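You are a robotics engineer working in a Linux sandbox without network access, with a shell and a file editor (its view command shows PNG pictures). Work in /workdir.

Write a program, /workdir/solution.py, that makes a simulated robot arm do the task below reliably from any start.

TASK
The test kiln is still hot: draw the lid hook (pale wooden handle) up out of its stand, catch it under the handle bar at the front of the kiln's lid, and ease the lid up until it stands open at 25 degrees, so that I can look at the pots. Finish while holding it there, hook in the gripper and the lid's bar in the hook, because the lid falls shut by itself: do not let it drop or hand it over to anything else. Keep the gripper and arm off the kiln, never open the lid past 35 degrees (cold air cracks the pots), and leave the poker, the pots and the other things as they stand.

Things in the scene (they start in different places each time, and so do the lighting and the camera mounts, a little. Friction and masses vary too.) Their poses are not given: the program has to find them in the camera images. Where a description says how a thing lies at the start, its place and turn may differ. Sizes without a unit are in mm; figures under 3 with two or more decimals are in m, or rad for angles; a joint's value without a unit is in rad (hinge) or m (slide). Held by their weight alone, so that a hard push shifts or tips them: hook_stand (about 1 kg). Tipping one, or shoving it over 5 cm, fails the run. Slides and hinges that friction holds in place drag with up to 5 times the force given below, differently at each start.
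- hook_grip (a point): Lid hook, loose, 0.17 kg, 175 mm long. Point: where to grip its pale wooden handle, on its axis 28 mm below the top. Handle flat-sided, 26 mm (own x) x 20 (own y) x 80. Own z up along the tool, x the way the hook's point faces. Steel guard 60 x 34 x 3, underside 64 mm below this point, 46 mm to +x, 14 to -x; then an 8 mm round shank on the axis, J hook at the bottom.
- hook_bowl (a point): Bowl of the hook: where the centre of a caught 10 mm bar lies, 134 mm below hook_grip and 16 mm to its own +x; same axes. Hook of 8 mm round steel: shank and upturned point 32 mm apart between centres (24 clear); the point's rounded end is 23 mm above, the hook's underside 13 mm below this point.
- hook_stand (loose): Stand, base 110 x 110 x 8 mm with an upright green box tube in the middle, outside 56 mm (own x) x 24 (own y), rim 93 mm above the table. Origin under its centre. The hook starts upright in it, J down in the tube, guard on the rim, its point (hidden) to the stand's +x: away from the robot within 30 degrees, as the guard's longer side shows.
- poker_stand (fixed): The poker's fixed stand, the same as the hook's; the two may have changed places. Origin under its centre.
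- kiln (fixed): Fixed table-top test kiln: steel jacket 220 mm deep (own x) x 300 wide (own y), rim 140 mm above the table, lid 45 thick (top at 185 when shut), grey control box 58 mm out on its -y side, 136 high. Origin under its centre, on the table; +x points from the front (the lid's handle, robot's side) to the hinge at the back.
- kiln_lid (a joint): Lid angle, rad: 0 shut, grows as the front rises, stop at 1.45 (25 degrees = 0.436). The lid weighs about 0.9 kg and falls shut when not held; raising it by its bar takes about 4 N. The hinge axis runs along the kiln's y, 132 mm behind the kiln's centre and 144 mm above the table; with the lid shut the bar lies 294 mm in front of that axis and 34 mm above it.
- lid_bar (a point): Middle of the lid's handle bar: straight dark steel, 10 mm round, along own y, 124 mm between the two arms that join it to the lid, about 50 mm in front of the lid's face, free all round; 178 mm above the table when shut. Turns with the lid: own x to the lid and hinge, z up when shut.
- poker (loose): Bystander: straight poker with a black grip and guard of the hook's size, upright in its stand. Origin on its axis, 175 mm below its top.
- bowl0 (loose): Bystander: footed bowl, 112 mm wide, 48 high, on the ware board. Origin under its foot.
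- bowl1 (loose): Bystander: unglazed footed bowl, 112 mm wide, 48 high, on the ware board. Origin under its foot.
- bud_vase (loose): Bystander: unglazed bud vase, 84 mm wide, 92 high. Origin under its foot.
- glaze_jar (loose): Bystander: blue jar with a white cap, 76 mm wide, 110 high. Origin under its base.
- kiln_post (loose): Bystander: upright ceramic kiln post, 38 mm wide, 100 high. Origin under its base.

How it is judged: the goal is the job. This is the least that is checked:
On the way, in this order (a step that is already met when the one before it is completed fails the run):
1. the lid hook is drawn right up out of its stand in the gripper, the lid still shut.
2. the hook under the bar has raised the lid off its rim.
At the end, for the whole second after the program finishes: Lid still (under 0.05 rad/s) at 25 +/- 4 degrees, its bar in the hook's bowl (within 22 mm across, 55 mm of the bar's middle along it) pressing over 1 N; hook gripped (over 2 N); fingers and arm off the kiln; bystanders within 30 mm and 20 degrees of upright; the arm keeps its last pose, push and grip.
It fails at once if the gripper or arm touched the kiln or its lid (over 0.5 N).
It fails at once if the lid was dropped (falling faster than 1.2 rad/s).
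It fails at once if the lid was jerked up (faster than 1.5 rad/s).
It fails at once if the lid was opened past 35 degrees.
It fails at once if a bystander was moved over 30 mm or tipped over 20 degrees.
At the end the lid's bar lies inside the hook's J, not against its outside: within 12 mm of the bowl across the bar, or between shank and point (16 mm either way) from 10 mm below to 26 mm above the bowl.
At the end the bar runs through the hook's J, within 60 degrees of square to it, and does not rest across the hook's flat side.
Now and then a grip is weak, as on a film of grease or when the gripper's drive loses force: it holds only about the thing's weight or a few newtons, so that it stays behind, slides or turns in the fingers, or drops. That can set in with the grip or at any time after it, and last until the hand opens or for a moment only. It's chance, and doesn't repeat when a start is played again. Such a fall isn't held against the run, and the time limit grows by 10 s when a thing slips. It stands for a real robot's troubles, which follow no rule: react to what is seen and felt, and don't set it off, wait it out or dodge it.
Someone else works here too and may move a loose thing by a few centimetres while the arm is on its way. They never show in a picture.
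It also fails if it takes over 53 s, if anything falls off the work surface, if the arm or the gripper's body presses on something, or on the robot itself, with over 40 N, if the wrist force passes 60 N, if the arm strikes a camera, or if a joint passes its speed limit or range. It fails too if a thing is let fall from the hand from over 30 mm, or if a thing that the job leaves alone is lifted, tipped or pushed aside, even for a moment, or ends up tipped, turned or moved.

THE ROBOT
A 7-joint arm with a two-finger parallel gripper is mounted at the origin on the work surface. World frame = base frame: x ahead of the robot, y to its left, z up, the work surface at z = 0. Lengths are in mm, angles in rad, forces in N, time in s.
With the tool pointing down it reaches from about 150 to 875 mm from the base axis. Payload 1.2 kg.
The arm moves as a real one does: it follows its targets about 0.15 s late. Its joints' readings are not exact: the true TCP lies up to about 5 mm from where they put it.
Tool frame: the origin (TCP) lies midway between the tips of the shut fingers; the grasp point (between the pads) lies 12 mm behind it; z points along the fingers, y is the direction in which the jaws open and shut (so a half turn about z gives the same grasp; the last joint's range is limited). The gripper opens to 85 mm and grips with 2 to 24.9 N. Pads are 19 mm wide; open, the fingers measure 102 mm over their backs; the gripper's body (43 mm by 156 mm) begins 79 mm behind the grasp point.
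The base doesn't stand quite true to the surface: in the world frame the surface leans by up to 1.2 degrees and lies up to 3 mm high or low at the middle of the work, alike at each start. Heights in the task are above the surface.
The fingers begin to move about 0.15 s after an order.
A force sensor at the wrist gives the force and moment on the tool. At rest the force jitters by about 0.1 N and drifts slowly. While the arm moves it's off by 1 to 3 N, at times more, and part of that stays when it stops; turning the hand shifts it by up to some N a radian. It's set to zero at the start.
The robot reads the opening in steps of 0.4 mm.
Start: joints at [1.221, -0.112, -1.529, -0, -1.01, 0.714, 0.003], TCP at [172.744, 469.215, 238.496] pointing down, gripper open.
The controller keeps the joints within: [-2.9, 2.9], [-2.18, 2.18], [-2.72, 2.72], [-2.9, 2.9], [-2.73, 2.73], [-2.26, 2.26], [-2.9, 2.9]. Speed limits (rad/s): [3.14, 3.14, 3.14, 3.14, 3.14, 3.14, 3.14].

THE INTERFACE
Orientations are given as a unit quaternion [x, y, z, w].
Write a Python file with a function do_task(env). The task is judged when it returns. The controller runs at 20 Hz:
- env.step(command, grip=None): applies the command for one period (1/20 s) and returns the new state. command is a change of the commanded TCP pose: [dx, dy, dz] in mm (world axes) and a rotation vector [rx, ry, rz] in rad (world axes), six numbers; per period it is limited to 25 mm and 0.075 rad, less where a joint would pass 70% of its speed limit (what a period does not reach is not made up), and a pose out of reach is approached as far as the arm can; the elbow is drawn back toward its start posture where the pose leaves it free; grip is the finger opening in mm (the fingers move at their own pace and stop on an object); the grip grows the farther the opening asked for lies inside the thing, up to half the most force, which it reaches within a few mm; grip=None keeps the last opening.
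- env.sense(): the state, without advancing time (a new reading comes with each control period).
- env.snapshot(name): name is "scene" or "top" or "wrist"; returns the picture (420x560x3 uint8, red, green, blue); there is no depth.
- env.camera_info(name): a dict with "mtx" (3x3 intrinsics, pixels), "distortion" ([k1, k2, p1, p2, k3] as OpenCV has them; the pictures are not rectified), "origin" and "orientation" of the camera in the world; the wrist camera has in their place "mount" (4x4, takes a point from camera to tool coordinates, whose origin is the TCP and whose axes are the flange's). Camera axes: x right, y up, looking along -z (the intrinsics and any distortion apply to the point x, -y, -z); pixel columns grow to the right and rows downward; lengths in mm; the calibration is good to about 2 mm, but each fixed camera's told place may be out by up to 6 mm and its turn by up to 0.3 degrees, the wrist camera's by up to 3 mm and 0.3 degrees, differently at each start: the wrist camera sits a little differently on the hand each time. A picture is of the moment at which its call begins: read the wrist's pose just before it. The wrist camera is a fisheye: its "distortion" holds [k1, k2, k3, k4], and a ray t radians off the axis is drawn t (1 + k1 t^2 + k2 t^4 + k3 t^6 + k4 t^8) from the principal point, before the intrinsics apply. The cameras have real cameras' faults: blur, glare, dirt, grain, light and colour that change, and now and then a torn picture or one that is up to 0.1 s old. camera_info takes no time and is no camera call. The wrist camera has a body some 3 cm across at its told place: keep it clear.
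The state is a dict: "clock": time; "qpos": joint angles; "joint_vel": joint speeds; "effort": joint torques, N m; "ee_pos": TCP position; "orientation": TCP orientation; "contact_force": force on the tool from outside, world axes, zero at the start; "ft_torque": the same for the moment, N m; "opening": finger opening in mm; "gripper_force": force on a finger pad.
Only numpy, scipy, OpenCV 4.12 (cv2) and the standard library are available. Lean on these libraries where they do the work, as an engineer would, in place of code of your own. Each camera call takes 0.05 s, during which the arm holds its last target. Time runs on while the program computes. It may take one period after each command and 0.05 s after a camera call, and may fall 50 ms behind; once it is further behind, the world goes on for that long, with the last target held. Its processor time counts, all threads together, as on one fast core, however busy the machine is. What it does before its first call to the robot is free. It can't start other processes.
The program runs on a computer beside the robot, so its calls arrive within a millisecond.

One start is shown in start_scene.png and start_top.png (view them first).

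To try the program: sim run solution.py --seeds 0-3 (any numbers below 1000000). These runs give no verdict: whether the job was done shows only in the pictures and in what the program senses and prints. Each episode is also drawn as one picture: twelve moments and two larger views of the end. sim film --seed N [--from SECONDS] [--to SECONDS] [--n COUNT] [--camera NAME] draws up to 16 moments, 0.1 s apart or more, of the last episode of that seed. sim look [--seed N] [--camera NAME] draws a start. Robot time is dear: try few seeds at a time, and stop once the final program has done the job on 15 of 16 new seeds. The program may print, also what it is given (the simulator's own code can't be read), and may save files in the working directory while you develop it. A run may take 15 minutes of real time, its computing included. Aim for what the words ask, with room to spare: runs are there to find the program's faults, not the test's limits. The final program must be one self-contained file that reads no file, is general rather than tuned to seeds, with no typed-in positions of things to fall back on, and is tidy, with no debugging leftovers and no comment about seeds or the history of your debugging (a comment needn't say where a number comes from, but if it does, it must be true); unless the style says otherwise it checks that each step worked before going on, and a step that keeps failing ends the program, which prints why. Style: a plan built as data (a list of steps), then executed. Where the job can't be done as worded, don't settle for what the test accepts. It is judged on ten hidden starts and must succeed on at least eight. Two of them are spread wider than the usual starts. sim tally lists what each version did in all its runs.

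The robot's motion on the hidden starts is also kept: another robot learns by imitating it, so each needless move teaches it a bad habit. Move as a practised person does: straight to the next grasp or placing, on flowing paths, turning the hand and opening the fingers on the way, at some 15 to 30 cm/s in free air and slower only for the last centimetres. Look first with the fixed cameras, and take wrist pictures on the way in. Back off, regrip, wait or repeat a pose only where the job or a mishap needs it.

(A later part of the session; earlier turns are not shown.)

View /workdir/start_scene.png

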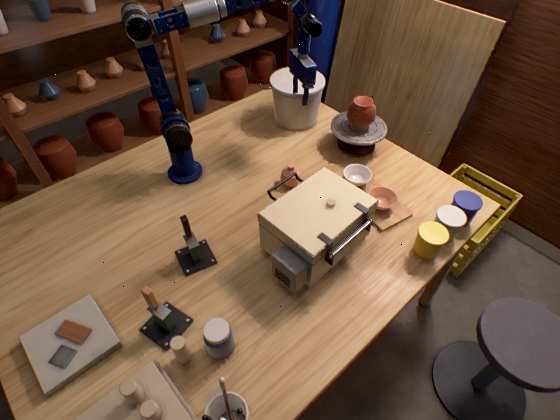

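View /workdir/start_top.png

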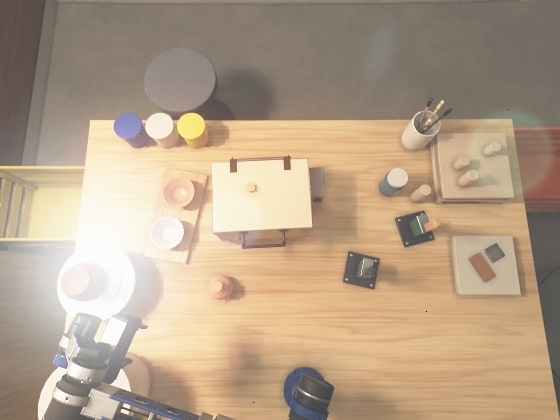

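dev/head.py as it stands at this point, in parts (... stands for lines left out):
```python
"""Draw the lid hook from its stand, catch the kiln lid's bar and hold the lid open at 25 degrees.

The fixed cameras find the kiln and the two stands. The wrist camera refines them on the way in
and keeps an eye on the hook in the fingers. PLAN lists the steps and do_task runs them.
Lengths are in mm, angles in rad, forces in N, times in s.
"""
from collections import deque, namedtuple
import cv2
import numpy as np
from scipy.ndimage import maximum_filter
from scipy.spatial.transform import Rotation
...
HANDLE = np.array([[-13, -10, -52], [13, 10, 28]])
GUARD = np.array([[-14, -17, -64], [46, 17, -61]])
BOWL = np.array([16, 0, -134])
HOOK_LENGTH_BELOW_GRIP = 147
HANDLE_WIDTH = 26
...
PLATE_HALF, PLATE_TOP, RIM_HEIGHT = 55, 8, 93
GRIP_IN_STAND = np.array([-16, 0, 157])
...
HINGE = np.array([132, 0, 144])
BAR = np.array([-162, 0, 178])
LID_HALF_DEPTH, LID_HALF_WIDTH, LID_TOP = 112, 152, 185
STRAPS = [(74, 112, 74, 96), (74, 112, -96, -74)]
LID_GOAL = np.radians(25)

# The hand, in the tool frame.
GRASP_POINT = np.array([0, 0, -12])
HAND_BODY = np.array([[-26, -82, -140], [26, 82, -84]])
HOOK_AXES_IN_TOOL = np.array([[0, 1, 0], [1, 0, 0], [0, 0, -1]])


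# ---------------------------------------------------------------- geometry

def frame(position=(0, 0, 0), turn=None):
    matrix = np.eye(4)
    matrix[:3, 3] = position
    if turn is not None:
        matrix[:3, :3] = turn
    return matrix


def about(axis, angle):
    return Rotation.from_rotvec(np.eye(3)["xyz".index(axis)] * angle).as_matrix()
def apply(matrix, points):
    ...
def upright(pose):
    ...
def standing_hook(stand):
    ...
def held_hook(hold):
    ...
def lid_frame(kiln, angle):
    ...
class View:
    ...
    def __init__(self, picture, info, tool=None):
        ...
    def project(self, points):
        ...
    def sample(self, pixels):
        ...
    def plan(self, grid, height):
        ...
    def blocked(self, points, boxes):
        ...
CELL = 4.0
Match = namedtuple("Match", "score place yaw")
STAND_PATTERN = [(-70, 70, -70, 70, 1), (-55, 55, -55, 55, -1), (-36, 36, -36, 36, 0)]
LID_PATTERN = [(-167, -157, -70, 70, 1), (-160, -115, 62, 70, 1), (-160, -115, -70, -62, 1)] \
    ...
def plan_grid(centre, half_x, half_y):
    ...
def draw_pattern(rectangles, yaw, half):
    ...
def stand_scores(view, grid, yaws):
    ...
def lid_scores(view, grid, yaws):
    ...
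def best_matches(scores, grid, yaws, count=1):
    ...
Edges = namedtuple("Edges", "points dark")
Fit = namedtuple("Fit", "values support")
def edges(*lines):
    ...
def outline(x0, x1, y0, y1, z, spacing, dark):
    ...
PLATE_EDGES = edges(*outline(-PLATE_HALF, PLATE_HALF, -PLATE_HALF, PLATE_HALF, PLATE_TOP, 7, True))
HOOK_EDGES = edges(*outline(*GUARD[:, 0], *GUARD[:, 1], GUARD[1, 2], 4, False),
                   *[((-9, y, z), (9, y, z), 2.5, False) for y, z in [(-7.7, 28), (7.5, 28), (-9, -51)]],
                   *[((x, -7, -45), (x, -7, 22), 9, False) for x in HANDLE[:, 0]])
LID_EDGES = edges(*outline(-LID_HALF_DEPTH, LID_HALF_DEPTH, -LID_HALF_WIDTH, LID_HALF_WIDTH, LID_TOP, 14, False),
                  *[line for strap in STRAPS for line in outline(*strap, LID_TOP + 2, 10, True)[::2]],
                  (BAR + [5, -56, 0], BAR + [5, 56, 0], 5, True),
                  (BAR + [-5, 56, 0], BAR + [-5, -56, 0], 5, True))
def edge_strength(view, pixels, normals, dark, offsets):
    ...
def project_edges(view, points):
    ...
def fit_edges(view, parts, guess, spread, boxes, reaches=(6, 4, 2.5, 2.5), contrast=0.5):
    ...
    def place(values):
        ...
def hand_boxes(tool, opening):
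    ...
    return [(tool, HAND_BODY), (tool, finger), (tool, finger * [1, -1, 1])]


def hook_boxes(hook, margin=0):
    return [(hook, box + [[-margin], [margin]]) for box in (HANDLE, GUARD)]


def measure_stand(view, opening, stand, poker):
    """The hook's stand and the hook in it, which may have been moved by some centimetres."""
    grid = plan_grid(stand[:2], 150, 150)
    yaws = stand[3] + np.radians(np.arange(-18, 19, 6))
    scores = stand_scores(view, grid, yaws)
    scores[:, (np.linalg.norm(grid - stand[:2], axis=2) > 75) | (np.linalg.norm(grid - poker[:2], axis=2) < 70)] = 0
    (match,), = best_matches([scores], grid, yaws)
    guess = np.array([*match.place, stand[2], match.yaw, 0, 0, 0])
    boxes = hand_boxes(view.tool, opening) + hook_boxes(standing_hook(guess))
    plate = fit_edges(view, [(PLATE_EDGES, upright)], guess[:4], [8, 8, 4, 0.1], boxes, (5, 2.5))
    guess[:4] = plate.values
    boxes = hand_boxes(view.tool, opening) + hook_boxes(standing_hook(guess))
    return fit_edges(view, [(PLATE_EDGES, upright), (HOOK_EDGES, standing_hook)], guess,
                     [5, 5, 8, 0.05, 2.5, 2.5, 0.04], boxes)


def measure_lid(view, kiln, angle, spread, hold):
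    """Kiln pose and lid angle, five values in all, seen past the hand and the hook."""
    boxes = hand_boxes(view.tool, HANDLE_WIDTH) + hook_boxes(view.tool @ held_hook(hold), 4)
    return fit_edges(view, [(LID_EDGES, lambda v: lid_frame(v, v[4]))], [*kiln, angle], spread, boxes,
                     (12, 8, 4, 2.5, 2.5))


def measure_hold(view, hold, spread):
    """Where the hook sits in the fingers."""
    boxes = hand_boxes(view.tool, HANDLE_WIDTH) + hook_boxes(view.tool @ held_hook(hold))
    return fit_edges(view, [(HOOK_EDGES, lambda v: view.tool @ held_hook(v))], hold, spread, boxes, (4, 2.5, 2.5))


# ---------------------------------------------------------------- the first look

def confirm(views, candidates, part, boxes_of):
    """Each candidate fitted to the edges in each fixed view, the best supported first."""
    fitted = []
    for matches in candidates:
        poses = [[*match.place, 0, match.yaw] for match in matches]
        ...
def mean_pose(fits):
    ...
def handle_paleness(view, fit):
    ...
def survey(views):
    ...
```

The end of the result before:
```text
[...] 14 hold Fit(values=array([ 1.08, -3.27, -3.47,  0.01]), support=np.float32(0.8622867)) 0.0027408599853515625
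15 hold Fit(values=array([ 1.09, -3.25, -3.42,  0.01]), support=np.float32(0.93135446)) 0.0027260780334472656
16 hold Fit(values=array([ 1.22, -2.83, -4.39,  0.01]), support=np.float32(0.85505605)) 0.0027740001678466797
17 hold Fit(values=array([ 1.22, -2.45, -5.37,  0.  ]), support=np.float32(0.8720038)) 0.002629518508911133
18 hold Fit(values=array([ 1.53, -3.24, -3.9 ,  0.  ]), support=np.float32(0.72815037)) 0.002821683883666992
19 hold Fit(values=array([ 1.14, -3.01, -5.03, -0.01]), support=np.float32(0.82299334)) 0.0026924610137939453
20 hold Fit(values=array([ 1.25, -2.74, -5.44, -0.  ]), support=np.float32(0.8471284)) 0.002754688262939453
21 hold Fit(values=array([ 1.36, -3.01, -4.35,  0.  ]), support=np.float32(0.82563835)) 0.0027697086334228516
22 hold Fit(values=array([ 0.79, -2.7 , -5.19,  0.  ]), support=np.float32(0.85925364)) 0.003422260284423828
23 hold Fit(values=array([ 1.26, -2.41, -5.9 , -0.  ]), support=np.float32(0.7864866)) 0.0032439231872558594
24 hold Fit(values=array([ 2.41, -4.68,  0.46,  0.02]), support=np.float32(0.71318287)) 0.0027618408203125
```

```bash
cd /workdir; python3 - <<'E'
s=open('dev/head.py').read()
a=s.index('def measure_stand'); b=s.index('def measure_lid')
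s=s[:a]+'''def measure_plate(view, boxes, stand, poker):
    """Pose of the hook's stand, which may have been moved by some centimetres."""
    grid = plan_grid(stand[:2], 150, 150)
    yaws = stand[3] + np.radians(np.arange(-18, 19, 6))
    scores = stand_scores(view, grid, yaws)
    scores[:, np.linalg.norm(grid - stand[:2], axis=2) > 75] = 0
    scores[:, np.linalg.norm(grid - poker[:2], axis=2) < 70] = 0
    (match,), = best_matches([scores], grid, yaws)
    fits = [fit_edges(view, [(PLATE_EDGES, upright)], guess, [8, 8, 4, 0.1], boxes(guess), (5, 2.5))
            for guess in (stand[:4], [*match.place, stand[2], match.yaw])]
    return max(fits, key=lambda fit: fit.support)


def measure_stand(view, opening, stand, poker):
    """The stand with the hook in it: the seven values that standing_hook takes."""
    def boxes(pose):
        return hand_boxes(view.tool, opening) + hook_boxes(standing_hook([*pose, 0, 0, 0]))

    plate = measure_plate(view, boxes, stand, poker).values
    return fit_edges(view, [(PLATE_EDGES, upright), (HOOK_EDGES, standing_hook)], [*plate, 0, 0, 0],
                     [5, 5, 8, 0.05, 2.5, 2.5, 0.04], boxes(plate))


'''+s[b:]
a=s.index('def measure_hold'); b=s.index('# ---------------------------------------------------------------- the first look')
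s=s[:a]+'''def measure_hold(view, hold, spread, slides=(0,)):
    """Where the hook sits in the fingers, tried from each of the given slides along the handle."""
    fits = []
    for slide in slides:
        guess = hold + [0, 0, slide, 0]
        boxes = hand_boxes(view.tool, HANDLE_WIDTH) + hook_boxes(view.tool @ held_hook(guess))
        fits.append(fit_edges(view, [(HOOK_EDGES, lambda v: view.tool @ held_hook(v))], guess, spread, boxes,
                              (4, 2.5, 2.5)))
    return max(fits, key=lambda fit: fit.support)


'''+s[b:]
s=s.replace('''HOOK_AXES_IN_TOOL = np.array([[0, 1, 0], [1, 0, 0], [0, 0, -1]])
''','''HOOK_AXES_IN_TOOL = np.array([[0, 1, 0], [1, 0, 0], [0, 0, -1]])
JAWS_OPEN, JAWS_SHUT = 60, 12

# Motion.
PERIOD = 0.05
FAST, MEDIUM, SLOW, CREEP = 240, 150, 80, 40
TURN_RATE = 1.3
FORCE_LIMIT = 12
''')
open('dev/head.py','w').write(s)
E
cat > dev/tail.py <<'E'


# ---------------------------------------------------------------- moving the arm

class Trouble(Exception):
    """A step did not work."""


class Slipped(Trouble):
    """The hook is still between the fingers, but not held firmly."""


class Lost(Trouble):
    """The hook is no longer between the fingers."""


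def hand_frame(pose):
    """Tool frame at (x, y, z, yaw): pointing down, the jaws opening along yaw."""
    return upright(pose) @ frame(turn=HOOK_AXES_IN_TOOL)


def route(*corners):
    """Waypoints (x, y, z, yaw, speed) along corners (pose, speed toward it, rounding)."""
    rows = np.array([[*pose, speed] for pose, speed, _ in corners], float)
    waypoints = []
    for before, corner, after, (_, _, rounding) in zip(rows, rows[1:], rows[2:], corners[1:]):
        enter, leave = (corner + (other - corner) * min(rounding / (np.linalg.norm((other - corner)[:3]) + 1e-6), 1)
                        for other in (before, after))
        enter[3:], leave[4] = corner[3:], after[4]
        waypoints += [(1 - u) ** 2 * enter + 2 * u * (1 - u) * corner + u ** 2 * leave for u in np.linspace(0, 1, 8)]
    return np.array(waypoints + [rows[-1]])


class Arm:
    """Steers the downward hand: a lead point runs along waypoints and the hand trails it smoothly."""

    SMOOTHING = 6  # periods
    LAG = 0.11

    def __init__(self, env):
        self.env = env
        self.state = env.sense()
        self.sent = self.tool()
        self.history = deque([(self.state["clock"], self.sent[:3, 3].copy())], 12)
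        self.lead = np.array([*self.sent[:3, 3], np.arctan2(self.sent[1, 1], self.sent[0, 1])])
        self.trail = deque([self.lead] * self.SMOOTHING, self.SMOOTHING)
        self.forces = deque([self.state["contact_force"]], 3)
        self.jaws = None
        self.last_picture = -np.inf

    def tool(self):
        return frame(self.state["ee_pos"], Rotation.from_quat(self.state["orientation"]).as_matrix())

    def force(self):
        return np.median(self.forces, 0)

    def picture(self):
        self.state = self.env.sense()
        self.last_picture = self.state["clock"]
        return View(self.env.snapshot("wrist"), self.env.camera_info("wrist"), self.tool())

    def picture_due(self, interval):
        return self.state["clock"] - self.last_picture > interval - PERIOD / 2

    def send(self):
        """One control period toward the mean of the trail."""
        goal = hand_frame(np.mean(self.trail, 0))
        shift = goal[:3, 3] - self.sent[:3, 3]
        turn = Rotation.from_matrix(goal[:3, :3] @ self.sent[:3, :3].T).as_rotvec()
        shift *= 24.5 / max(np.linalg.norm(shift), 24.5)
        turn *= 0.07 / max(np.linalg.norm(turn), 0.07)
        self.state = self.env.step(np.r_[shift, turn], self.jaws)
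        self.sent = frame(self.sent[:3, 3] + shift, Rotation.from_rotvec(turn).as_matrix() @ self.sent[:3, :3])
        self.forces.append(self.state["contact_force"])
        self.history.append((self.state["clock"], self.sent[:3, 3].copy()))
        self.make_up_shortfall()

    def make_up_shortfall(self):
        """The controller drops what a period does not reach, so keep the book true to the readings."""
        times, places = map(np.array, zip(*self.history))
        expected = [np.interp(times[-1] - self.LAG, times, column) for column in places.T]
        error = self.state["ee_pos"] - expected
        speed = np.linalg.norm(places[-1] - places[0]) / (times[-1] - times[0])
        excess = error * max(1 - (1.5 + 0.1 * speed) / (np.linalg.norm(error) + 1e-6), 0) * 0.2
        self.sent[:3, 3] += excess
        for _, place in self.history:
            place += excess

    def follow(self, waypoints, watch=None, stop=False):
        """Run along waypoints(), asked anew each period so that it can follow fresh measurements.

        watch() is called after each period and ends the move by returning True. Without stop, the
        hand is still under way on return and flows into the next move.
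        """
        index, rest, start_force = 0, self.SMOOTHING * stop, self.force()
        path = waypoints()
        while index < len(path) or rest > 0:
            missed = self.env.sense()["clock"] - self.history[-1][0] > PERIOD / 2
            for _ in range(1 + missed):
                rest -= index == len(path)
                index = self.advance(path, index)
                self.trail.append(self.lead)
            self.send()
            if np.linalg.norm(self.force() - start_force) > FORCE_LIMIT:
                raise Trouble("the hand met something")
            if watch and watch():
                return self.halt()
            path = waypoints()

    def advance(self, path, index):
        """Move the lead point on by one period; returns the index of its next waypoint."""
        time_left = PERIOD
        for i in range(min(index, len(path) - 1), len(path)):
            gap = path[i, :4] - self.lead
            needed = max(np.linalg.norm(gap[:3]) / path[i, 4], abs(gap[3]) / TURN_RATE)
            if needed > time_left:
                self.lead = self.lead + gap * time_left / needed
                return max(i, index)
            self.lead, time_left = path[i, :4], time_left - needed
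        return len(path)

    def halt(self):
        self.lead = np.mean(self.trail, 0)
        self.trail.extend([self.lead] * self.SMOOTHING)

    def dwell(self, seconds, until=lambda: False):
        for _ in range(round(seconds / PERIOD)):
            self.trail.append(self.lead)
            self.send()
            if until():
                break


# ---------------------------------------------------------------- the job

class Track:
    """An estimate that is the median of its last few well supported fits."""

    def __init__(self, values, memory=3):
        self.values, self.fits, self.memory = np.array(values, float), [], memory

    def add(self, fit):
        if fit.support > 0.5:
            self.fits.append(fit.values)
            self.values = np.median(self.fits[-self.memory:], 0)


class Job:
    """The robot, what it knows of the scene, and the actions that the plan is made of."""

    ENTRY = np.array([-48, 0, -42])  # the bowl from the bar, where the point can pass beneath it
    DRAW = 100                       # the rise that takes the hook clear of its tube

    def __init__(self, env):
        self.env = env
        self.arm = self.kiln = self.stand = self.poker = self.hold = None
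        self.first_hold = self.idle_force = None

    # ---- poses

    def hand_for(self, point, place, yaw):
        """Hand pose that puts a point of the held hook at a place."""
        offset = apply(hand_frame([0, 0, 0, yaw]) @ held_hook(self.hold.values), point)
        return np.array([*(place - offset), yaw])

    def at_handle(self, rise=0):
        hook = standing_hook(self.stand.values)
        return np.array([*(hook[:3, 3] + [0, 0, GRASP_POINT[2] + rise]), self.stand.values[3] + self.stand.values[6]])

    def at_bar(self, offset=(0, 0, 0), angle=0):
        kiln = self.kiln.values
        return self.hand_for(BOWL, apply(lid_frame(kiln, angle), BAR + offset), kiln[3])

    def in_tube(self, rise=0):
        stand = self.stand.values
        return self.hand_for(BOWL, apply(upright(stand), GRIP_IN_STAND + BOWL + [0, 0, rise]), stand[3])

    def carry_height(self, start, end):
        """Hand height for carrying the hook: over the poker and the kiln if they are in the way."""
        line = np.linspace([*start[:2], 0], [*end[:2], 0], 40)
        x, y, _ = apply(np.linalg.inv(upright(self.kiln.values)), line).T
        near_kiln = (x > -LID_HALF_DEPTH - 60) & (abs(y) < LID_HALF_WIDTH + 110) | (x > BAR[0] - 45) & (abs(y) < 110)
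        near_poker = np.linalg.norm(line[:, :2] - self.poker[:2], axis=1) < 100
        underside = LID_TOP + 30 if (near_kiln | near_poker).any() else 140
        return self.hand_for([0, 0, -HOOK_LENGTH_BELOW_GRIP], np.array([0, 0, underside]), 0)[2]

    # ---- watching

    def watch_stand(self):
        arm = self.arm
        if np.linalg.norm(arm.state["ee_pos"][:2] - self.stand.values[:2]) < 280 and arm.picture_due(0.2):
            self.stand.add(measure_stand(arm.picture(), arm.state["opening"], self.stand.values, self.poker))

    def watch_hook(self, interval=0.25):
        """Follow the hook in the fingers; returns the wrist picture if it took one."""
        arm = self.arm
        if arm.state["opening"] < HANDLE_WIDTH - 8:
            raise Lost("the hook left the fingers")
        if not arm.picture_due(interval):
            return None
        view = arm.picture()
        self.hold.add(measure_hold(view, self.hold.values, [0.2, 0.2, 6, 0.05], (0, -8, -16)))
        return view

    def watch_grip(self, interval=0.25):
        """As watch_hook, but a grip that gives way ends the step."""
        view = self.watch_hook(interval)
        if self.arm.state["gripper_force"] < 6:
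            raise Slipped("the grip went weak")
        change = self.hold.values - self.first_hold
        if change[2] < -5 or abs(change[3]) > 0.15:
            raise Slipped("the hook moved in the fingers")
        return view

    def watch_kiln(self):
        view = self.watch_grip()
        if view and np.linalg.norm(self.arm.state["ee_pos"][:2] - self.at_bar()[:2]) < 220:
            fit = measure_lid(view, self.kiln.values, 0, [10, 10, 6, 0.05, 1e-4], self.hold.values)
            self.kiln.add(Fit(fit.values[:4], fit.support))

    def lid_angle(self, expected):
        """The lid's angle as the wrist camera sees it, or None if it does not fit near the expected."""
        fit = measure_lid(self.arm.picture(), self.kiln.values, expected, [2, 2, 0.5, 0.01, 0.05], self.hold.values)
        return fit.values[4] if fit.support > 0.4 else None

    # ---- the actions of the plan

    def look_around(self):
        views = [View(np.median([self.env.snapshot(name) for _ in range(3)], 0), self.env.camera_info(name))
                 for name in ("top", "scene")]
        found = survey(views)
        self.arm = self.arm or Arm(self.env)
        if found is None:
            raise Trouble("the fixed cameras do not show the kiln and both stands")
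        kiln, stand, self.poker = found
        self.kiln, self.stand = Track(kiln, 5), Track([*stand, 0, 0, 0])

    def reach_handle(self):
        arm, start = self.arm, self.arm.lead
        arm.jaws = JAWS_OPEN
        self.stand = Track(self.stand.values)
        distance = np.linalg.norm((self.at_handle() - start)[:2])

        def waypoints():
            if distance < 12:
                return route((start, 0, 0), (self.at_handle(), CREEP, 0))
            return route((start, 0, 0), (self.at_handle(115), FAST, min(70, distance)),
                         (self.at_handle(40), MEDIUM, 5), (self.at_handle(), SLOW, 0))

        arm.follow(waypoints, self.watch_stand, stop=True)
        if len(self.stand.fits) < 2:
            raise Trouble("the wrist camera does not find the hook in its stand")

    def grip_handle(self):
        arm = self.arm
        arm.jaws = JAWS_SHUT
        arm.dwell(1.2, until=lambda: arm.state["gripper_force"] > 10)
        if abs(arm.state["opening"] - HANDLE_WIDTH) > 4:
            raise Trouble("the fingers did not close on the handle")
        grip = apply(np.linalg.inv(arm.tool() @ held_hook(np.zeros(4))), standing_hook(self.stand.values)[:3, 3])
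        fits = [measure_hold(arm.picture(), np.array([0, *grip[1:], 0]), [3, 3, 2, 0.02]) for _ in range(2)]
        if max(fit.support for fit in fits) < 0.4:
            raise Trouble("the hook is not seen between the fingers")
        self.first_hold = np.mean([fit.values for fit in fits], 0)
        self.hold = Track(self.first_hold)
        self.hold.fits = [self.first_hold] * 2

    def draw_hook(self):
        start = self.arm.lead
        self.arm.follow(lambda: route((start, 0, 0), (start + [0, 0, 25, 0], SLOW, 5),
                                      (start + [0, 0, self.DRAW, 0], MEDIUM, 0)),
                        lambda: self.watch_grip(0.15) and None)

    def carry_to_bar(self):
        start = self.arm.lead
        self.kiln = Track(self.kiln.values, 5)
        height = self.carry_height(start, self.at_bar(self.ENTRY))

        def waypoints():
            entry = self.at_bar(self.ENTRY)
            return route((start, 0, 0), ([*start[:2], height, start[3]], FAST, 45),
                         ([*entry[:2], height, entry[3]], FAST, 45), (entry + [0, 0, 12, 0], MEDIUM, 0))

        self.arm.follow(waypoints, self.watch_kiln)
        self.arm.dwell(1.5 * (len(self.kiln.fits) < 3), until=lambda: self.watch_kiln() or len(self.kiln.fits) > 2)
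        if len(self.kiln.fits) < 3:
            raise Trouble("the wrist camera does not find the lid")

    def catch_bar(self):
        start, under = self.arm.lead, self.ENTRY * [0, 0, 1]
        self.arm.follow(lambda: route((start, 0, 0), (self.at_bar(self.ENTRY), SLOW, 12),
                                      (self.at_bar(under), SLOW, 10), (self.at_bar([0, 0, -6]), SLOW, 0)),
                        self.watch_kiln)
        self.idle_force = self.arm.force()

    def swing_lid(self, start, end, speed, watch, stop=False):
        angles = np.linspace(start, end, 8)[1:]
        path = np.array([[*self.at_bar(angle=angle), speed] for angle in angles])
        self.arm.follow(lambda: path, watch, stop)

    def bearing_lid(self):
        return self.idle_force[2] - self.arm.force()[2] > 2

    def lift_lid(self):
        self.swing_lid(0, np.radians(5), CREEP, lambda: self.watch_grip(0.15) and None)
        if not self.bearing_lid() and (self.lid_angle(np.radians(2.5)) or 0) < np.radians(1.5):
            raise Trouble("the hook did not take up the lid")

    def raise_lid(self):
        self.swing_lid(np.radians(5), LID_GOAL, SLOW, lambda: self.watch_grip() and None, stop=True)

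    def hold_lid(self):
        aim = LID_GOAL
        for _ in range(3):
            self.arm.dwell(0.25, until=lambda: self.watch_grip() and None)
            angles = [angle for angle in (self.lid_angle(LID_GOAL) for _ in range(2)) if angle is not None]
            if not angles and not self.bearing_lid():
                raise Trouble("the lid is not on the hook")
            error = np.mean(angles) - LID_GOAL if angles else 0
            if abs(error) < np.radians(2):
                print(f"The lid is held open at {np.degrees(LID_GOAL + error):.1f} degrees.")
                return
            self.swing_lid(aim, aim - error, CREEP, lambda: self.watch_grip() and None, stop=True)
            aim -= error
        raise Trouble("the lid does not settle at its angle")

    # ---- the actions that make good a mishap

    def back_off(self):
        arm = self.arm
        arm.jaws = JAWS_OPEN
        arm.dwell(0.5, until=lambda: arm.state["opening"] > JAWS_OPEN - 10)
        start = arm.lead
        arm.follow(lambda: route((start, 0, 0), ([*start[:2], max(start[2], 260), start[3]], MEDIUM, 0)), stop=True)

    def lower_lid(self):
        bowl = apply(hand_frame(self.arm.lead) @ held_hook(self.hold.values), BOWL)
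        x, _, z = apply(np.linalg.inv(upright(self.kiln.values)), bowl) - HINGE
        angle = np.arctan2(z, -x) - np.arctan2(BAR[2] - HINGE[2], HINGE[0] - BAR[0])
        if angle > 0:
            self.swing_lid(angle, 0, MEDIUM, lambda: self.watch_hook() and None)

    def unhook(self):
        start, under = self.arm.lead, self.ENTRY * [0, 0, 1]
        self.arm.follow(lambda: route((start, 0, 0), (self.at_bar(under), SLOW, 10), (self.at_bar(self.ENTRY), SLOW, 0)),
                        lambda: self.watch_hook() and None)

    def put_back(self):
        arm, start = self.arm, self.arm.lead
        if np.linalg.norm((self.in_tube() - start)[:2]) > 12:
            height = max(self.carry_height(start, self.in_tube()), start[2])
            arm.follow(lambda: route((start, 0, 0), ([*start[:2], height, start[3]], MEDIUM, 30),
                                     ([*self.in_tube()[:2], height, self.in_tube()[3]], FAST, 20),
                                     (self.in_tube(self.DRAW), MEDIUM, 0)),
                       lambda: self.watch_hook() and None, stop=True)
        above = arm.lead
        arm.follow(lambda: route((above, 0, 0), (self.in_tube(1), SLOW, 0)), lambda: self.watch_hook() and None, stop=True)
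        arm.jaws = JAWS_OPEN
        arm.dwell(0.8, until=lambda: arm.state["opening"] > JAWS_OPEN - 10)


Step = namedtuple("Step", "name action retreat")

PLAN = [
    Step("look at the table", Job.look_around, []),
    Step("reach for the hook's handle", Job.reach_handle, [Job.back_off]),
    Step("grip the handle", Job.grip_handle, [Job.back_off]),
    Step("draw the hook from its stand", Job.draw_hook, [Job.put_back]),
    Step("carry the hook to the lid's bar", Job.carry_to_bar, [Job.put_back]),
    Step("catch the hook under the bar", Job.catch_bar, [Job.unhook, Job.put_back]),
    Step("lift the lid off its rim", Job.lift_lid, [Job.lower_lid, Job.unhook, Job.put_back]),
    Step("ease the lid open", Job.raise_lid, [Job.lower_lid, Job.unhook, Job.put_back]),
    Step("hold the lid open", Job.hold_lid, [Job.lower_lid, Job.unhook, Job.put_back]),
]


def do_task(env):
    job, todo, failures = Job(env), deque(PLAN), 0
    while todo:
        step = todo.popleft()
        try:
            step.action(job)
        except Trouble as trouble:
            job.arm.halt()
            failures += 1
            print(f"{env.sense()['clock']:.1f} Could not {step.name}: {trouble}.")
            if failures > 3:
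                return
            retreat = [Job.back_off] if isinstance(trouble, Lost) else step.retreat
            todo = deque([Step(a.__name__, a, [Job.back_off]) for a in retreat] + PLAN[job.stand is not None:])
E
cat > dev/rec_tail.py <<'E'


# ---- dev recorder
import pickle, traceback, time as _time
_do=do_task
class _Env:
    def __init__(s,env): s.e=env; s.log=[]; s.pics=[]; s.ev=[]; s.job=None; s.phase=''; s.t0=0; s.inject=None
    def sense(s): return s.e.sense()
    def camera_info(s,n): return s.e.camera_info(n)
    def snapshot(s,n):
        st=s.e.sense(); im=s.e.snapshot(n); s.pics.append(dict(n=n,img=im,info=s.e.camera_info(n),s=st,phase=s.phase,fits=[])); return im
    def step(s,c,grip=None):
        if s.inject: grip=s.inject(s,grip)
        st=s.e.step(c,grip); s.log.append((st,np.array(c),grip,s.phase,np.mean(s.job.arm.trail,0))); return st
_E=[None]
def _wrap(name):
    f=globals()[name]
    def g(*a,**k):
        r=f(*a,**k); _E[0].pics[-1]['fits'].append((name,tuple(r) if r is not None else None)); return r
    globals()[name]=g
for _n in ['measure_stand','measure_lid','measure_hold']: _wrap(_n)
import sys
def do_task(env):
    e=_E[0]=_Env(env); e.inject=globals().get('INJECT')
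    names={s.action.__name__ for s in PLAN}|{'back_off','put_back','unhook','lower_lid'}|set(globals().get('EXTRA',[]))
    init=Job.__init__
    def ini(self,env): init(self,env); e.job=self
    Job.__init__=ini
    fo=Arm.send
    def send(self):
        f=sys._getframe()
        while f:
            if f.f_code.co_name in names:
                if e.phase!=f.f_code.co_name: e.phase=f.f_code.co_name; e.t0=self.state['clock']; e.ev.append('%s@%.1f'%(e.phase,e.t0))
                break
            f=f.f_back
        fo(self)
    Arm.send=send
    try: _do(e)
    except Exception: print(traceback.format_exc())
    s=env.sense(); j=e.job
    print(' '.join(e.ev))
    print('end t=%.1f'%s['clock'],'F',s['contact_force'].round(1),'grip %.1f %.1f'%(s['opening'],s['gripper_force']),'hold',j.hold and j.hold.values.round(2),'first',j.first_hold is not None and j.first_hold.round(2))
    for n in ['wrist','scene','top']: e.snapshot(n)
    k='%.2f'%env.camera_info('scene')['origin'][0]; print('KEY',k)
    pickle.dump(dict(log=e.log,pics=e.pics,kiln=j.kiln.values,stand=j.stand.values,poker=j.poker),open('/workdir/dev/r_%s.pkl'%k,'wb'))
E
cat > dev/run.sh <<'E'
cd /workdir; cat dev/head.py dev/tail.py > solution.py; cat solution.py $2 dev/rec_tail.py > dev/rec.py
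sim run dev/rec.py --seeds $1 > dev/last.log; cat dev/last.log >> dev/all.log; grep -v -e KEY -e printed: dev/last.log | sed 's/(forces smoothed.*limit)//'
python3 - <<'P'
import re,os
for s,k in re.findall(r'seed (\d+):.*?KEY ([\d.]+)',open('dev/last.log').read(),re.S): os.rename(f'dev/r_{k}.pkl',f'dev/r{s}.pkl')
P
E
cat > dev/show.py <<'E'
import pickle,sys,numpy as np
np.set_printoptions(precision=2,suppress=True,linewidth=220)
d=pickle.load(open(f'dev/r{sys.argv[1]}.pkl','rb')); a,b=(float(x) for x in (sys.argv[2:4] or (0,99))); k=int(sys.argv[4]) if len(sys.argv)>4 else 0
rows=[]
for i,p in enumerate(d['pics']):
    if p['fits']: rows.append((p['s']['clock'],f"pic{i} {p['phase']} {p['s']['ee_pos'].round()} "+' '.join(f"{n[8:]} {f[0]} {f[1]:.2f}" for n,f in p['fits'] if f)))
if k:
  for s,c,g,ph,t in d['log'][::k]: rows.append((s['clock'],f"     {ph} {s['ee_pos'].round(1)} e{(s['ee_pos']-t[:3]).round(1)} v{np.linalg.norm(c[:3]):.1f} F{s['contact_force']} T{s['ft_torque']} {s['opening']:.1f} {s['gripper_force']:.1f}"))
for t,r in sorted(rows):
    if a<=t<=b: print('%.2f'%t,r)
E
bash dev/run.sh 0-3; python3 dev/show.py 0 0 99 4
```

```text
seed 0: ran (15.22 s, 0.53 s of it while the program computed)
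  peaks : {'wrist_N': 8.65, 'joint_speed': 0.41}
    The lid is held open at 26.1 degrees.
    reach_handle@0.8 grip_handle@5.6 draw_hook@6.1 carry_to_bar@7.0 catch_bar@9.9 lift_lid@11.0 raise_lid@11.8 hold_lid@13.4
    end t=13.8 F [ 1.5 -3.6 -7.8] grip 25.9 12.5 hold [-0.4  -1.46 -5.35  0.03] first [ 0.03 -1.61 -4.2   0.  ]
seed 1: ran (15.67 s, 0.53 s of it while the program computed)
  peaks : {'wrist_N': 7.02, 'joint_speed': 0.24}
    The lid is held open at 25.6 degrees.
    reach_handle@0.8 grip_handle@6.0 draw_hook@6.6 carry_to_bar@7.4 catch_bar@10.2 lift_lid@11.4 raise_lid@12.2 hold_lid@13.8
    end t=14.2 F [-1.2  2.9 -7. ] grip 25.9 12.4 hold [  2.69  -2.23 -10.49   0.08] first [ 2.76 -2.59 -6.73  0.01]
seed 2: ran (14.91 s, 0.41 s of it while the program computed)
  peaks : {'wrist_N': 6.69, 'joint_speed': 0.26}
    The lid is held open at 25.0 degrees.
    reach_handle@0.7 grip_handle@5.2 draw_hook@5.7 carry_to_bar@6.6 catch_bar@9.6 lift_lid@10.7 raise_lid@11.5 hold_lid@13.1
    end t=13.5 F [-0.5 -0.1 -6.2] grip 25.9 12.4 hold [-0.51 -2.58 -3.93  0.04] first [ 0.21 -2.58 -4.26  0.01]
seed 3: ran (14.39 s, 0.64 s of it while the program computed)
  peaks : {'wrist_N': 7.45, 'joint_speed': 0.27}
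    The lid is held open at 25.6 degrees.
    reach_handle@0.9 grip_handle@5.4 draw_hook@6.0 carry_to_bar@6.8 catch_bar@8.8 lift_lid@10.0 raise_lid@10.8 hold_lid@12.4
    end t=12.9 F [ 0.1 -0.6 -7.2] grip 25.9 12.4 hold [ 0.   -1.99 -4.57  0.04] first [ 0.92 -2.13 -4.55  0.01]
seed 0 drawn, picture: /workdir/pics/film_55_0.png
seed 1 drawn, picture: /workdir/pics/film_55_1.png
seed 2 drawn, picture: /workdir/pics/film_55_2.png
seed 3 drawn, picture: /workdir/pics/film_55_3.png
4 run
0.88      reach_handle [172.1 466.4 233.8] e[-0.4  1.9 -0.1] v2.0 F[ 0.06  0.12 -0.1 ] T[-0.   -0.    0.01] 84.6 0.0
1.07      reach_handle [172.7 460.  236.8] e[-4.8 23.1  2. ] v10.0 F[-0.01  1.64  0.24] T[ 0.04 -0.01  0.  ] 76.7 0.0
1.27      reach_handle [178.7 424.8 239.4] e[-7.4 35.   3.1] v12.0 F[-0.53  0.18 -0.05] T[ 0.01 -0.    0.01] 60.5 0.0
1.48      reach_handle [187.6 378.7 241.4] e[-7.3 36.1  3.7] v12.0 F[0.77 0.39 0.44] T[ 0.   -0.01  0.01] 60.1 0.0
1.68      reach_handle [196.5 331.7 243.1] e[-7.  36.3  3.9] v12.0 F[ 0.58 -0.92 -0.1 ] T[-0.   -0.02  0.01] 60.1 0.0
1.88      reach_handle [205.4 284.6 244.7] e[-6.8 36.4  4. ] v12.0 F[ 1.57 -0.59  0.18] T[-0.01 -0.04  0.01] 60.1 0.0
2.08      reach_handle [214.3 237.6 246.3] e[-6.6 36.6  4. ] v12.0 F[ 1.44 -0.76 -0.49] T[-0.02 -0.04  0.01] 60.1 0.0
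2.27      reach_handle [223.3 190.6 247.8] e[-6.2 36.8  4. ] v12.0 F[ 2.83 -0.01  0.68] T[-0.03 -0.04  0.01] 60.1 0.0
2.48      reach_handle [232.5 143.8 249.3] e[-5.6 37.1  4. ] v12.0 F[ 0.73 -0.62 -0.24] T[-0.05 -0.05  0.02] 60.1 0.0
2.67      reach_handle [241.5  96.7 250.7] e[-5.3 37.3  4. ] v12.0 F[ 2.21 -1.15 -0.68] T[-0.05 -0.05  0.03] 60.1 0.0
2.88      reach_handle [250.4  49.7 251.9] e[-5.  37.4  3.7] v12.0 F[ 2.2  -2.88 -0.  ] T[-0.06 -0.06  0.02] 60.1 0.0
3.08      reach_handle [256.6   2.3 251. ] e[-7.5 37.2  1.3] v12.0 F[ 1.68 -0.67  1.06] T[-0.08 -0.05  0.03] 60.1 0.0
3.27      reach_handle [265.6 -45.8 252.3] e[-7.2 36.3  1.1] v12.0 F[ 1.99 -3.5   0.7 ] T[-0.15 -0.04  0.03] 60.1 0.0
3.48      reach_handle [274.3 -92.4 253.8] e[-7.2 36.9  1.1] v12.0 F[ 1.55 -2.4  -0.87] T[-0.09 -0.05  0.03] 60.1 0.0
3.48 pic6 reach_handle [274. -92. 254.] stand [ 339.13 -356.64   -3.04    0.21   -1.58   -1.05   -0.02] 0.91
3.67 pic7 reach_handle [ 282. -134.  255.] stand [ 330.96 -374.44   -0.63    0.16   -1.78   -0.77   -0.01] 0.82
3.77      reach_handle [ 285.6 -162.   255.7] e[-8.  38.2  1.6] v24.0 F[ 0.05 -7.87  0.39] T[-0.43  0.09  0.04] 60.1 0.0
3.88 pic8 reach_handle [ 291. -181.  256.] stand [ 340.19 -357.7     0.82    0.2    -2.75    1.37   -0.01] 0.80
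4.03      reach_handle [ 292.8 -216.2  257. ] e[-9.6 43.3  1.3] v12.0 F[-2.43 -1.62  0.74] T[-0.05  0.19  0.04] 60.1 0.0
4.08 pic9 reach_handle [ 297. -229.  257.] stand [ 340.61 -358.76    2.04    0.2    -1.26    2.1     0.  ] 0.76
4.28      reach_handle [ 305.4 -276.3  258.5] e[-8.7 40.2  5.2] v11.2 F[ 0.52 -4.85  1.68] T[-0.17  0.04  0.03] 60.1 0.0
4.28 pic10 reach_handle [ 305. -276.  258.] stand [ 340.77 -359.46    3.24    0.23   -1.47    1.08   -0.01] 0.68
4.47 pic11 reach_handle [ 315. -319.  251.] stand [ 341.18 -360.53    0.02    0.23   -1.05    1.9     0.01] 0.83
4.58      reach_handle [ 316.9 -336.   240.2] e[-5.7 20.8 22.6] v16.3 F[-0.16 -3.98 -0.83] T[-0.17  0.03  0.04] 60.1 0.0
4.67 pic12 reach_handle [ 321. -347.  230.] stand [ 340.93 -359.95   -2.08    0.23   -1.51    1.42    0.  ] 0.83
4.83      reach_handle [ 322.7 -355.5  210.8] e[-0.8  6.5 25.8] v5.8 F[ 0.16 -3.44 -0.43] T[-0.1   0.02  0.03] 60.1 0.0
4.88 pic13 reach_handle [ 324. -357.  204.] stand [ 340.59 -359.     -1.83    0.23   -1.42    0.57    0.01] 0.92
5.08      reach_handle [ 324.6 -358.5  181. ] e[ 1.   4.1 18.1] v4.0 F[ 0.55 -4.57 -1.2 ] T[-0.14 -0.01  0.03] 60.1 0.0
5.08 pic14 reach_handle [ 325. -358.  181.] stand [ 340.44 -359.51   -2.41    0.23   -1.18    1.16    0.01] 0.82
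5.28 pic15 reach_handle [ 326. -359.  164.] stand [ 340.36 -358.91   -2.27    0.23   -1.31    0.56    0.  ] 0.87
5.38      reach_handle [ 325.3 -358.7  156.5] e[ 1.8  3.7 12.3] v4.1 F[ 0.25 -3.48 -0.17] T[-0.13 -0.01  0.04] 60.1 0.0
5.47 pic16 reach_handle [ 325. -359.  152.] stand [ 340.35 -358.86   -2.28    0.23   -0.93    0.56   -0.  ] 0.92
5.62      grip_handle [ 324.4 -359.5  148.1] e[0.9 2.9 5.4] v0.0 F[ 0.2  -3.57  0.06] T[-0.14 -0.02  0.04] 60.1 0.0
5.83      grip_handle [ 324.3 -359.8  147.6] e[0.8 2.6 4.9] v0.2 F[ 0.5  -3.99 -0.05] T[-0.14 -0.02  0.04] 51.8 0.0
6.03      grip_handle [ 323.8 -360.1  146.7] e[0.3 2.3 4. ] v0.4 F[ 0.06 -4.11  1.03] T[-0.22  0.1   0.03] 26.6 0.4
6.08 pic17 grip_handle [ 324. -360.  147.] hold [ 0.04 -1.67 -4.2   0.  ] 0.89
6.12 pic18 grip_handle [ 324. -360.  147.] hold [ 0.02 -1.55 -4.2   0.  ] 0.93
6.28 pic19 draw_hook [ 324. -360.  147.] hold [ 0.04 -1.61 -4.33  0.  ] 0.93
6.38      draw_hook [ 323.7 -360.4  146.7] e[ 0.2  1.9 -6. ] v5.8 F[ 0.82 -3.17  2.73] T[ 0.01 -0.18  0.06] 25.9 12.4
6.42 pic20 draw_hook [ 324. -361.  147.] hold [ 0.03 -1.61 -4.31  0.  ] 0.91
6.58 pic21 draw_hook [ 321. -358.  153.] hold [-0.01 -1.58 -4.76  0.01] 0.92
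6.67      draw_hook [ 323.  -360.3  164.5] e[ -0.5   2.  -20.2] v13.5 F[ 0.68 -4.17 -1.05] T[-0.14  0.01  0.04] 25.9 12.4
6.72 pic22 draw_hook [ 324. -362.  171.] hold [ 0.02 -1.58 -4.78  0.  ] 0.84
6.88 pic23 draw_hook [ 324. -361.  193.] hold [-0.03 -1.6  -4.24  0.  ] 0.91
6.97      draw_hook [ 324.2 -361.9  209.1] e[  0.7   0.5 -19.6] v14.1 F[ 0.62 -3.92 -0.66] T[-0.14 -0.    0.04] 25.9 12.4
7.12 pic24 carry_to_bar [ 324. -362.  232.] hold [-0.07 -1.55 -5.72 -0.  ] 0.88
7.22      carry_to_bar [ 324.1 -361.6  247.9] e[  0.6   0.7 -24.8] v19.9 F[ 0.6  -3.44 -1.64] T[-0.14 -0.02  0.04] 25.9 12.4
7.38 pic25 carry_to_bar [ 324. -361.  280.] hold [-0.08 -1.56 -5.55 -0.  ] 0.86
7.47      carry_to_bar [ 324.  -361.5  302.3] e[ -1.4  -7.1 -27.6] v22.5 F[-0.07 -3.17 -1.03] T[-0.16  0.    0.04] 25.9 12.4
7.62 pic26 carry_to_bar [ 322. -356.  333.] hold [-0.07 -1.54 -5.72 -0.01] 0.84
7.72      carry_to_bar [ 328.2 -341.4  347.1] e[ -7.9 -32.8  -7.1] v23.2 F[ 0.01 -3.09 -1.4 ] T[-0.03 -0.04  0.04] 25.9 12.4
7.88 pic27 carry_to_bar [ 334. -311.  359.] hold [-0.04 -1.55 -6.12 -0.01] 0.78
7.97      carry_to_bar [ 342.8 -285.   361.6] e[ -7.  -34.8   6.9] v24.0 F[ 1.48 -0.73 -1.73] T[ 0.26 -0.35  0.05] 25.9 12.4
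8.12 pic28 carry_to_bar [ 349. -254.  362.] hold [-0.05 -1.53 -6.46 -0.01] 0.79
8.22      carry_to_bar [ 356.2 -226.3  362.1] e[ -7.3 -34.4   7.4] v24.0 F[ 1.42  0.94 -0.58] T[ 0.36 -0.31  0.06] 25.9 12.4
8.38 pic29 carry_to_bar [ 364. -196.  362.] hold [-0.02 -1.5  -6.27 -0.  ] 0.82
8.47      carry_to_bar [ 370.1 -168.   362.2] e[ -7.  -34.6   7.4] v24.0 F[ 0.22 -0.42 -0.58] T[ 0.47 -0.25  0.04] 25.9 12.4
8.62 pic30 carry_to_bar [ 378. -137.  362.] hold [-0.07 -1.54 -5.08  0.01] 0.84
8.72      carry_to_bar [ 385.2 -110.1  362.2] e[ -5.6 -35.    7.4] v24.0 F[ 2.39 -0.75 -0.72] T[ 0.41 -0.11  0.1 ] 25.9 12.4
8.88 pic31 carry_to_bar [393. -79. 362.] hold [-0.07 -1.49 -6.21  0.03] 0.80 lid [657.01  68.21   4.07  -0.26  -0.  ] 0.86
8.97      carry_to_bar [397.5 -51.4 361.1] e[ -7.  -34.8   6.3] v24.0 F[-0.05 -2.27 -0.09] T[ 0.36 -0.05  0.04] 25.9 12.4
9.12 pic32 carry_to_bar [404. -20. 360.] hold [-0.12 -1.51 -5.38  0.02] 0.80 lid [659.48  69.4    4.33  -0.27  -0.  ] 0.85
9.22      carry_to_bar [411.5   6.9 359.9] e[ -7.2 -34.8   5.1] v24.0 F[-0.11 -0.86 -3.  ] T[ 0.37 -0.1   0.04] 25.9 12.4
9.38 pic33 carry_to_bar [419.  38. 360.] hold [-0.1  -1.53 -5.46  0.02] 0.65 lid [659.6   70.2    5.24  -0.28  -0.  ] 0.87
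9.47      carry_to_bar [425.8  64.9 359.5] e[ -7.5 -32.9   9.5] v22.6 F[-0.47 -0.92 -0.6 ] T[0.43 0.   0.04] 25.9 12.4
9.62 pic34 carry_to_bar [435.  92. 353.] hold [-0.09 -1.5  -6.08  0.02] 0.64 lid [660.12  71.45   4.47  -0.28  -0.  ] 0.86
9.72      carry_to_bar [438.5 113.2 346.7] e[ -2.6 -13.8  28. ] v16.6 F[-2.29 -0.22 -2.11] T[0.49 0.15 0.04] 25.9 12.4
9.88 pic35 carry_to_bar [443. 124. 325.] hold [-0.2  -1.5  -5.83  0.02] 0.81 lid [660.23  72.     4.76  -0.28  -0.  ] 0.82
9.97      catch_bar [442.  128.3 308.3] e[-0.1 -1.5 24.1] v12.2 F[-2.29 -3.5  -2.26] T[-0.18  0.04  0.04] 25.9 12.4
10.12 pic36 catch_bar [444. 130. 288.] hold [-0.13 -1.52 -5.8   0.02] 0.61 lid [660.    72.2    5.31  -0.28  -0.  ] 0.83
10.22      catch_bar [445.1 129.8 279.4] e[-7.5  2.  10.1] v6.9 F[-1.83 -3.42 -1.77] T[-0.15  0.03  0.03] 25.9 12.4
10.38 pic37 catch_bar [453. 128. 272.] hold [-0.22 -1.5  -5.88  0.02] 0.82 lid [659.97  72.22   5.09  -0.28  -0.  ] 0.80
10.47      catch_bar [460.5 126.6 268.8] e[-11.4   2.8   0.2] v8.0 F[ 0.08 -3.92 -1.66] T[-0.1  -0.02  0.04] 25.9 12.4
10.62 pic38 catch_bar [472. 124. 270.] hold [-0.22 -1.5  -5.72  0.02] 0.75 lid [660.48  71.97   4.39  -0.28  -0.  ] 0.73
10.72      catch_bar [480.9 122.9 272.5] e[-6.   2.1 -3.6] v6.6 F[ 0.43 -4.36 -1.45] T[-0.11 -0.08  0.04] 25.9 12.4
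10.88 pic39 catch_bar [486. 119. 280.] hold [-0.31 -1.5  -5.92  0.02] 0.86 lid [660.8   71.48   3.96  -0.28  -0.  ] 0.82
10.97      catch_bar [490.9 118.6 286.8] e[ 1.9 -1.5 -8.3] v7.9 F[ 0.24 -5.19 -1.37] T[-0.2  -0.08  0.04] 25.9 12.4
11.03 pic40 lift_lid [490. 119. 290.] hold [-0.3  -1.46 -6.31  0.02] 0.88
11.18 pic41 lift_lid [491. 122. 301.] hold [-0.35 -1.49 -6.08  0.02] 0.82
11.28      lift_lid [490.2 122.  306.4] e[ 0.8  2.  -5.2] v4.2 F[-0.32 -3.65 -6.21] T[ 0.01 -0.16  0.05] 25.9 12.4
11.32 pic42 lift_lid [490. 122. 308.] hold [-0.37 -1.49 -5.58  0.03] 0.79
11.47 pic43 lift_lid [491. 122. 314.] hold [-0.35 -1.45 -6.16  0.02] 0.83
11.57      lift_lid [491.4 121.2 319.4] e[ 0.6  1.6 -4.1] v4.0 F[ 1.17 -3.55 -6.47] T[ 0.07 -0.49  0.06] 25.9 12.5
11.62 pic44 lift_lid [492. 121. 321.] hold [-0.37 -1.47 -5.56  0.03] 0.84
11.78 pic45 lift_lid [492. 121. 328.] hold [-0.28 -1.5  -5.42  0.03] 0.79
11.88      raise_lid [493.  120.3 332.1] e[-0.   1.5 -4.1] v4.9 F[ 1.17 -4.06 -7.09] T[ 0.05 -0.62  0.06] 25.9 12.5
12.03 pic46 raise_lid [494. 119. 340.] hold [-0.28 -1.49 -5.18  0.03] 0.68
12.12      raise_lid [495.1 118.7 345.5] e[-1.9  1.9 -8. ] v8.0 F[ 1.92 -3.94 -6.95] T[ 0.07 -0.58  0.06] 25.9 12.5
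12.28 pic47 raise_lid [498. 118. 357.] hold [-0.32 -1.48 -5.56  0.03] 0.81
12.38      raise_lid [499.7 116.7 364.2] e[-3.   1.7 -8.4] v8.0 F[ 1.41 -3.13 -7.71] T[ 0.06 -0.63  0.07] 25.9 12.5
12.53 pic48 raise_lid [503. 115. 376.] hold [-0.31 -1.48 -5.48  0.03] 0.84
12.62      raise_lid [505.8 114.7 383. ] e[-3.7  1.6 -8.3] v8.0 F[ 1.37 -3.43 -7.09] T[ 0.05 -0.61  0.06] 25.9 12.5
12.78 pic49 raise_lid [510. 113. 394.] hold [-0.34 -1.46 -5.4   0.03] 0.85
12.88      raise_lid [513.2 112.4 401.4] e[-4.3  1.7 -8. ] v8.0 F[ 1.07 -3.34 -7.36] T[ 0.04 -0.62  0.07] 25.9 12.5
13.03 pic50 raise_lid [518. 111. 412.] hold [-0.34 -1.46 -5.56  0.03] 0.82
13.12      raise_lid [521.9 109.8 419.2] e[-4.4  1.6 -6.9] v7.0 F[ 1.28 -3.56 -6.96] T[ 0.07 -0.61  0.06] 25.9 12.5
13.28 pic51 raise_lid [527. 108. 428.] hold [-0.4  -1.46 -5.34  0.03] 0.82
13.38      raise_lid [529.  107.3 431.9] e[-0.2 -0.   0.6] v0.5 F[ 1.75 -3.15 -7.67] T[ 0.09 -0.6   0.07] 25.9 12.5
13.53 pic52 hold_lid [530. 107. 434.] hold [-0.4  -1.46 -5.35  0.03] 0.78
13.62      hold_lid [530.  106.6 433.9] e[ 0.9 -0.8  2.5] v0.0 F[ 1.38 -3.55 -7.92] T[ 0.05 -0.62  0.06] 25.9 12.5
13.68 pic53 hold_lid [530. 107. 434.] lid [661.18  71.19   4.75  -0.28   0.46] 0.83
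13.72 pic54 hold_lid [530. 107. 434.] lid [661.03  71.17   4.75  -0.28   0.46] 0.85
```

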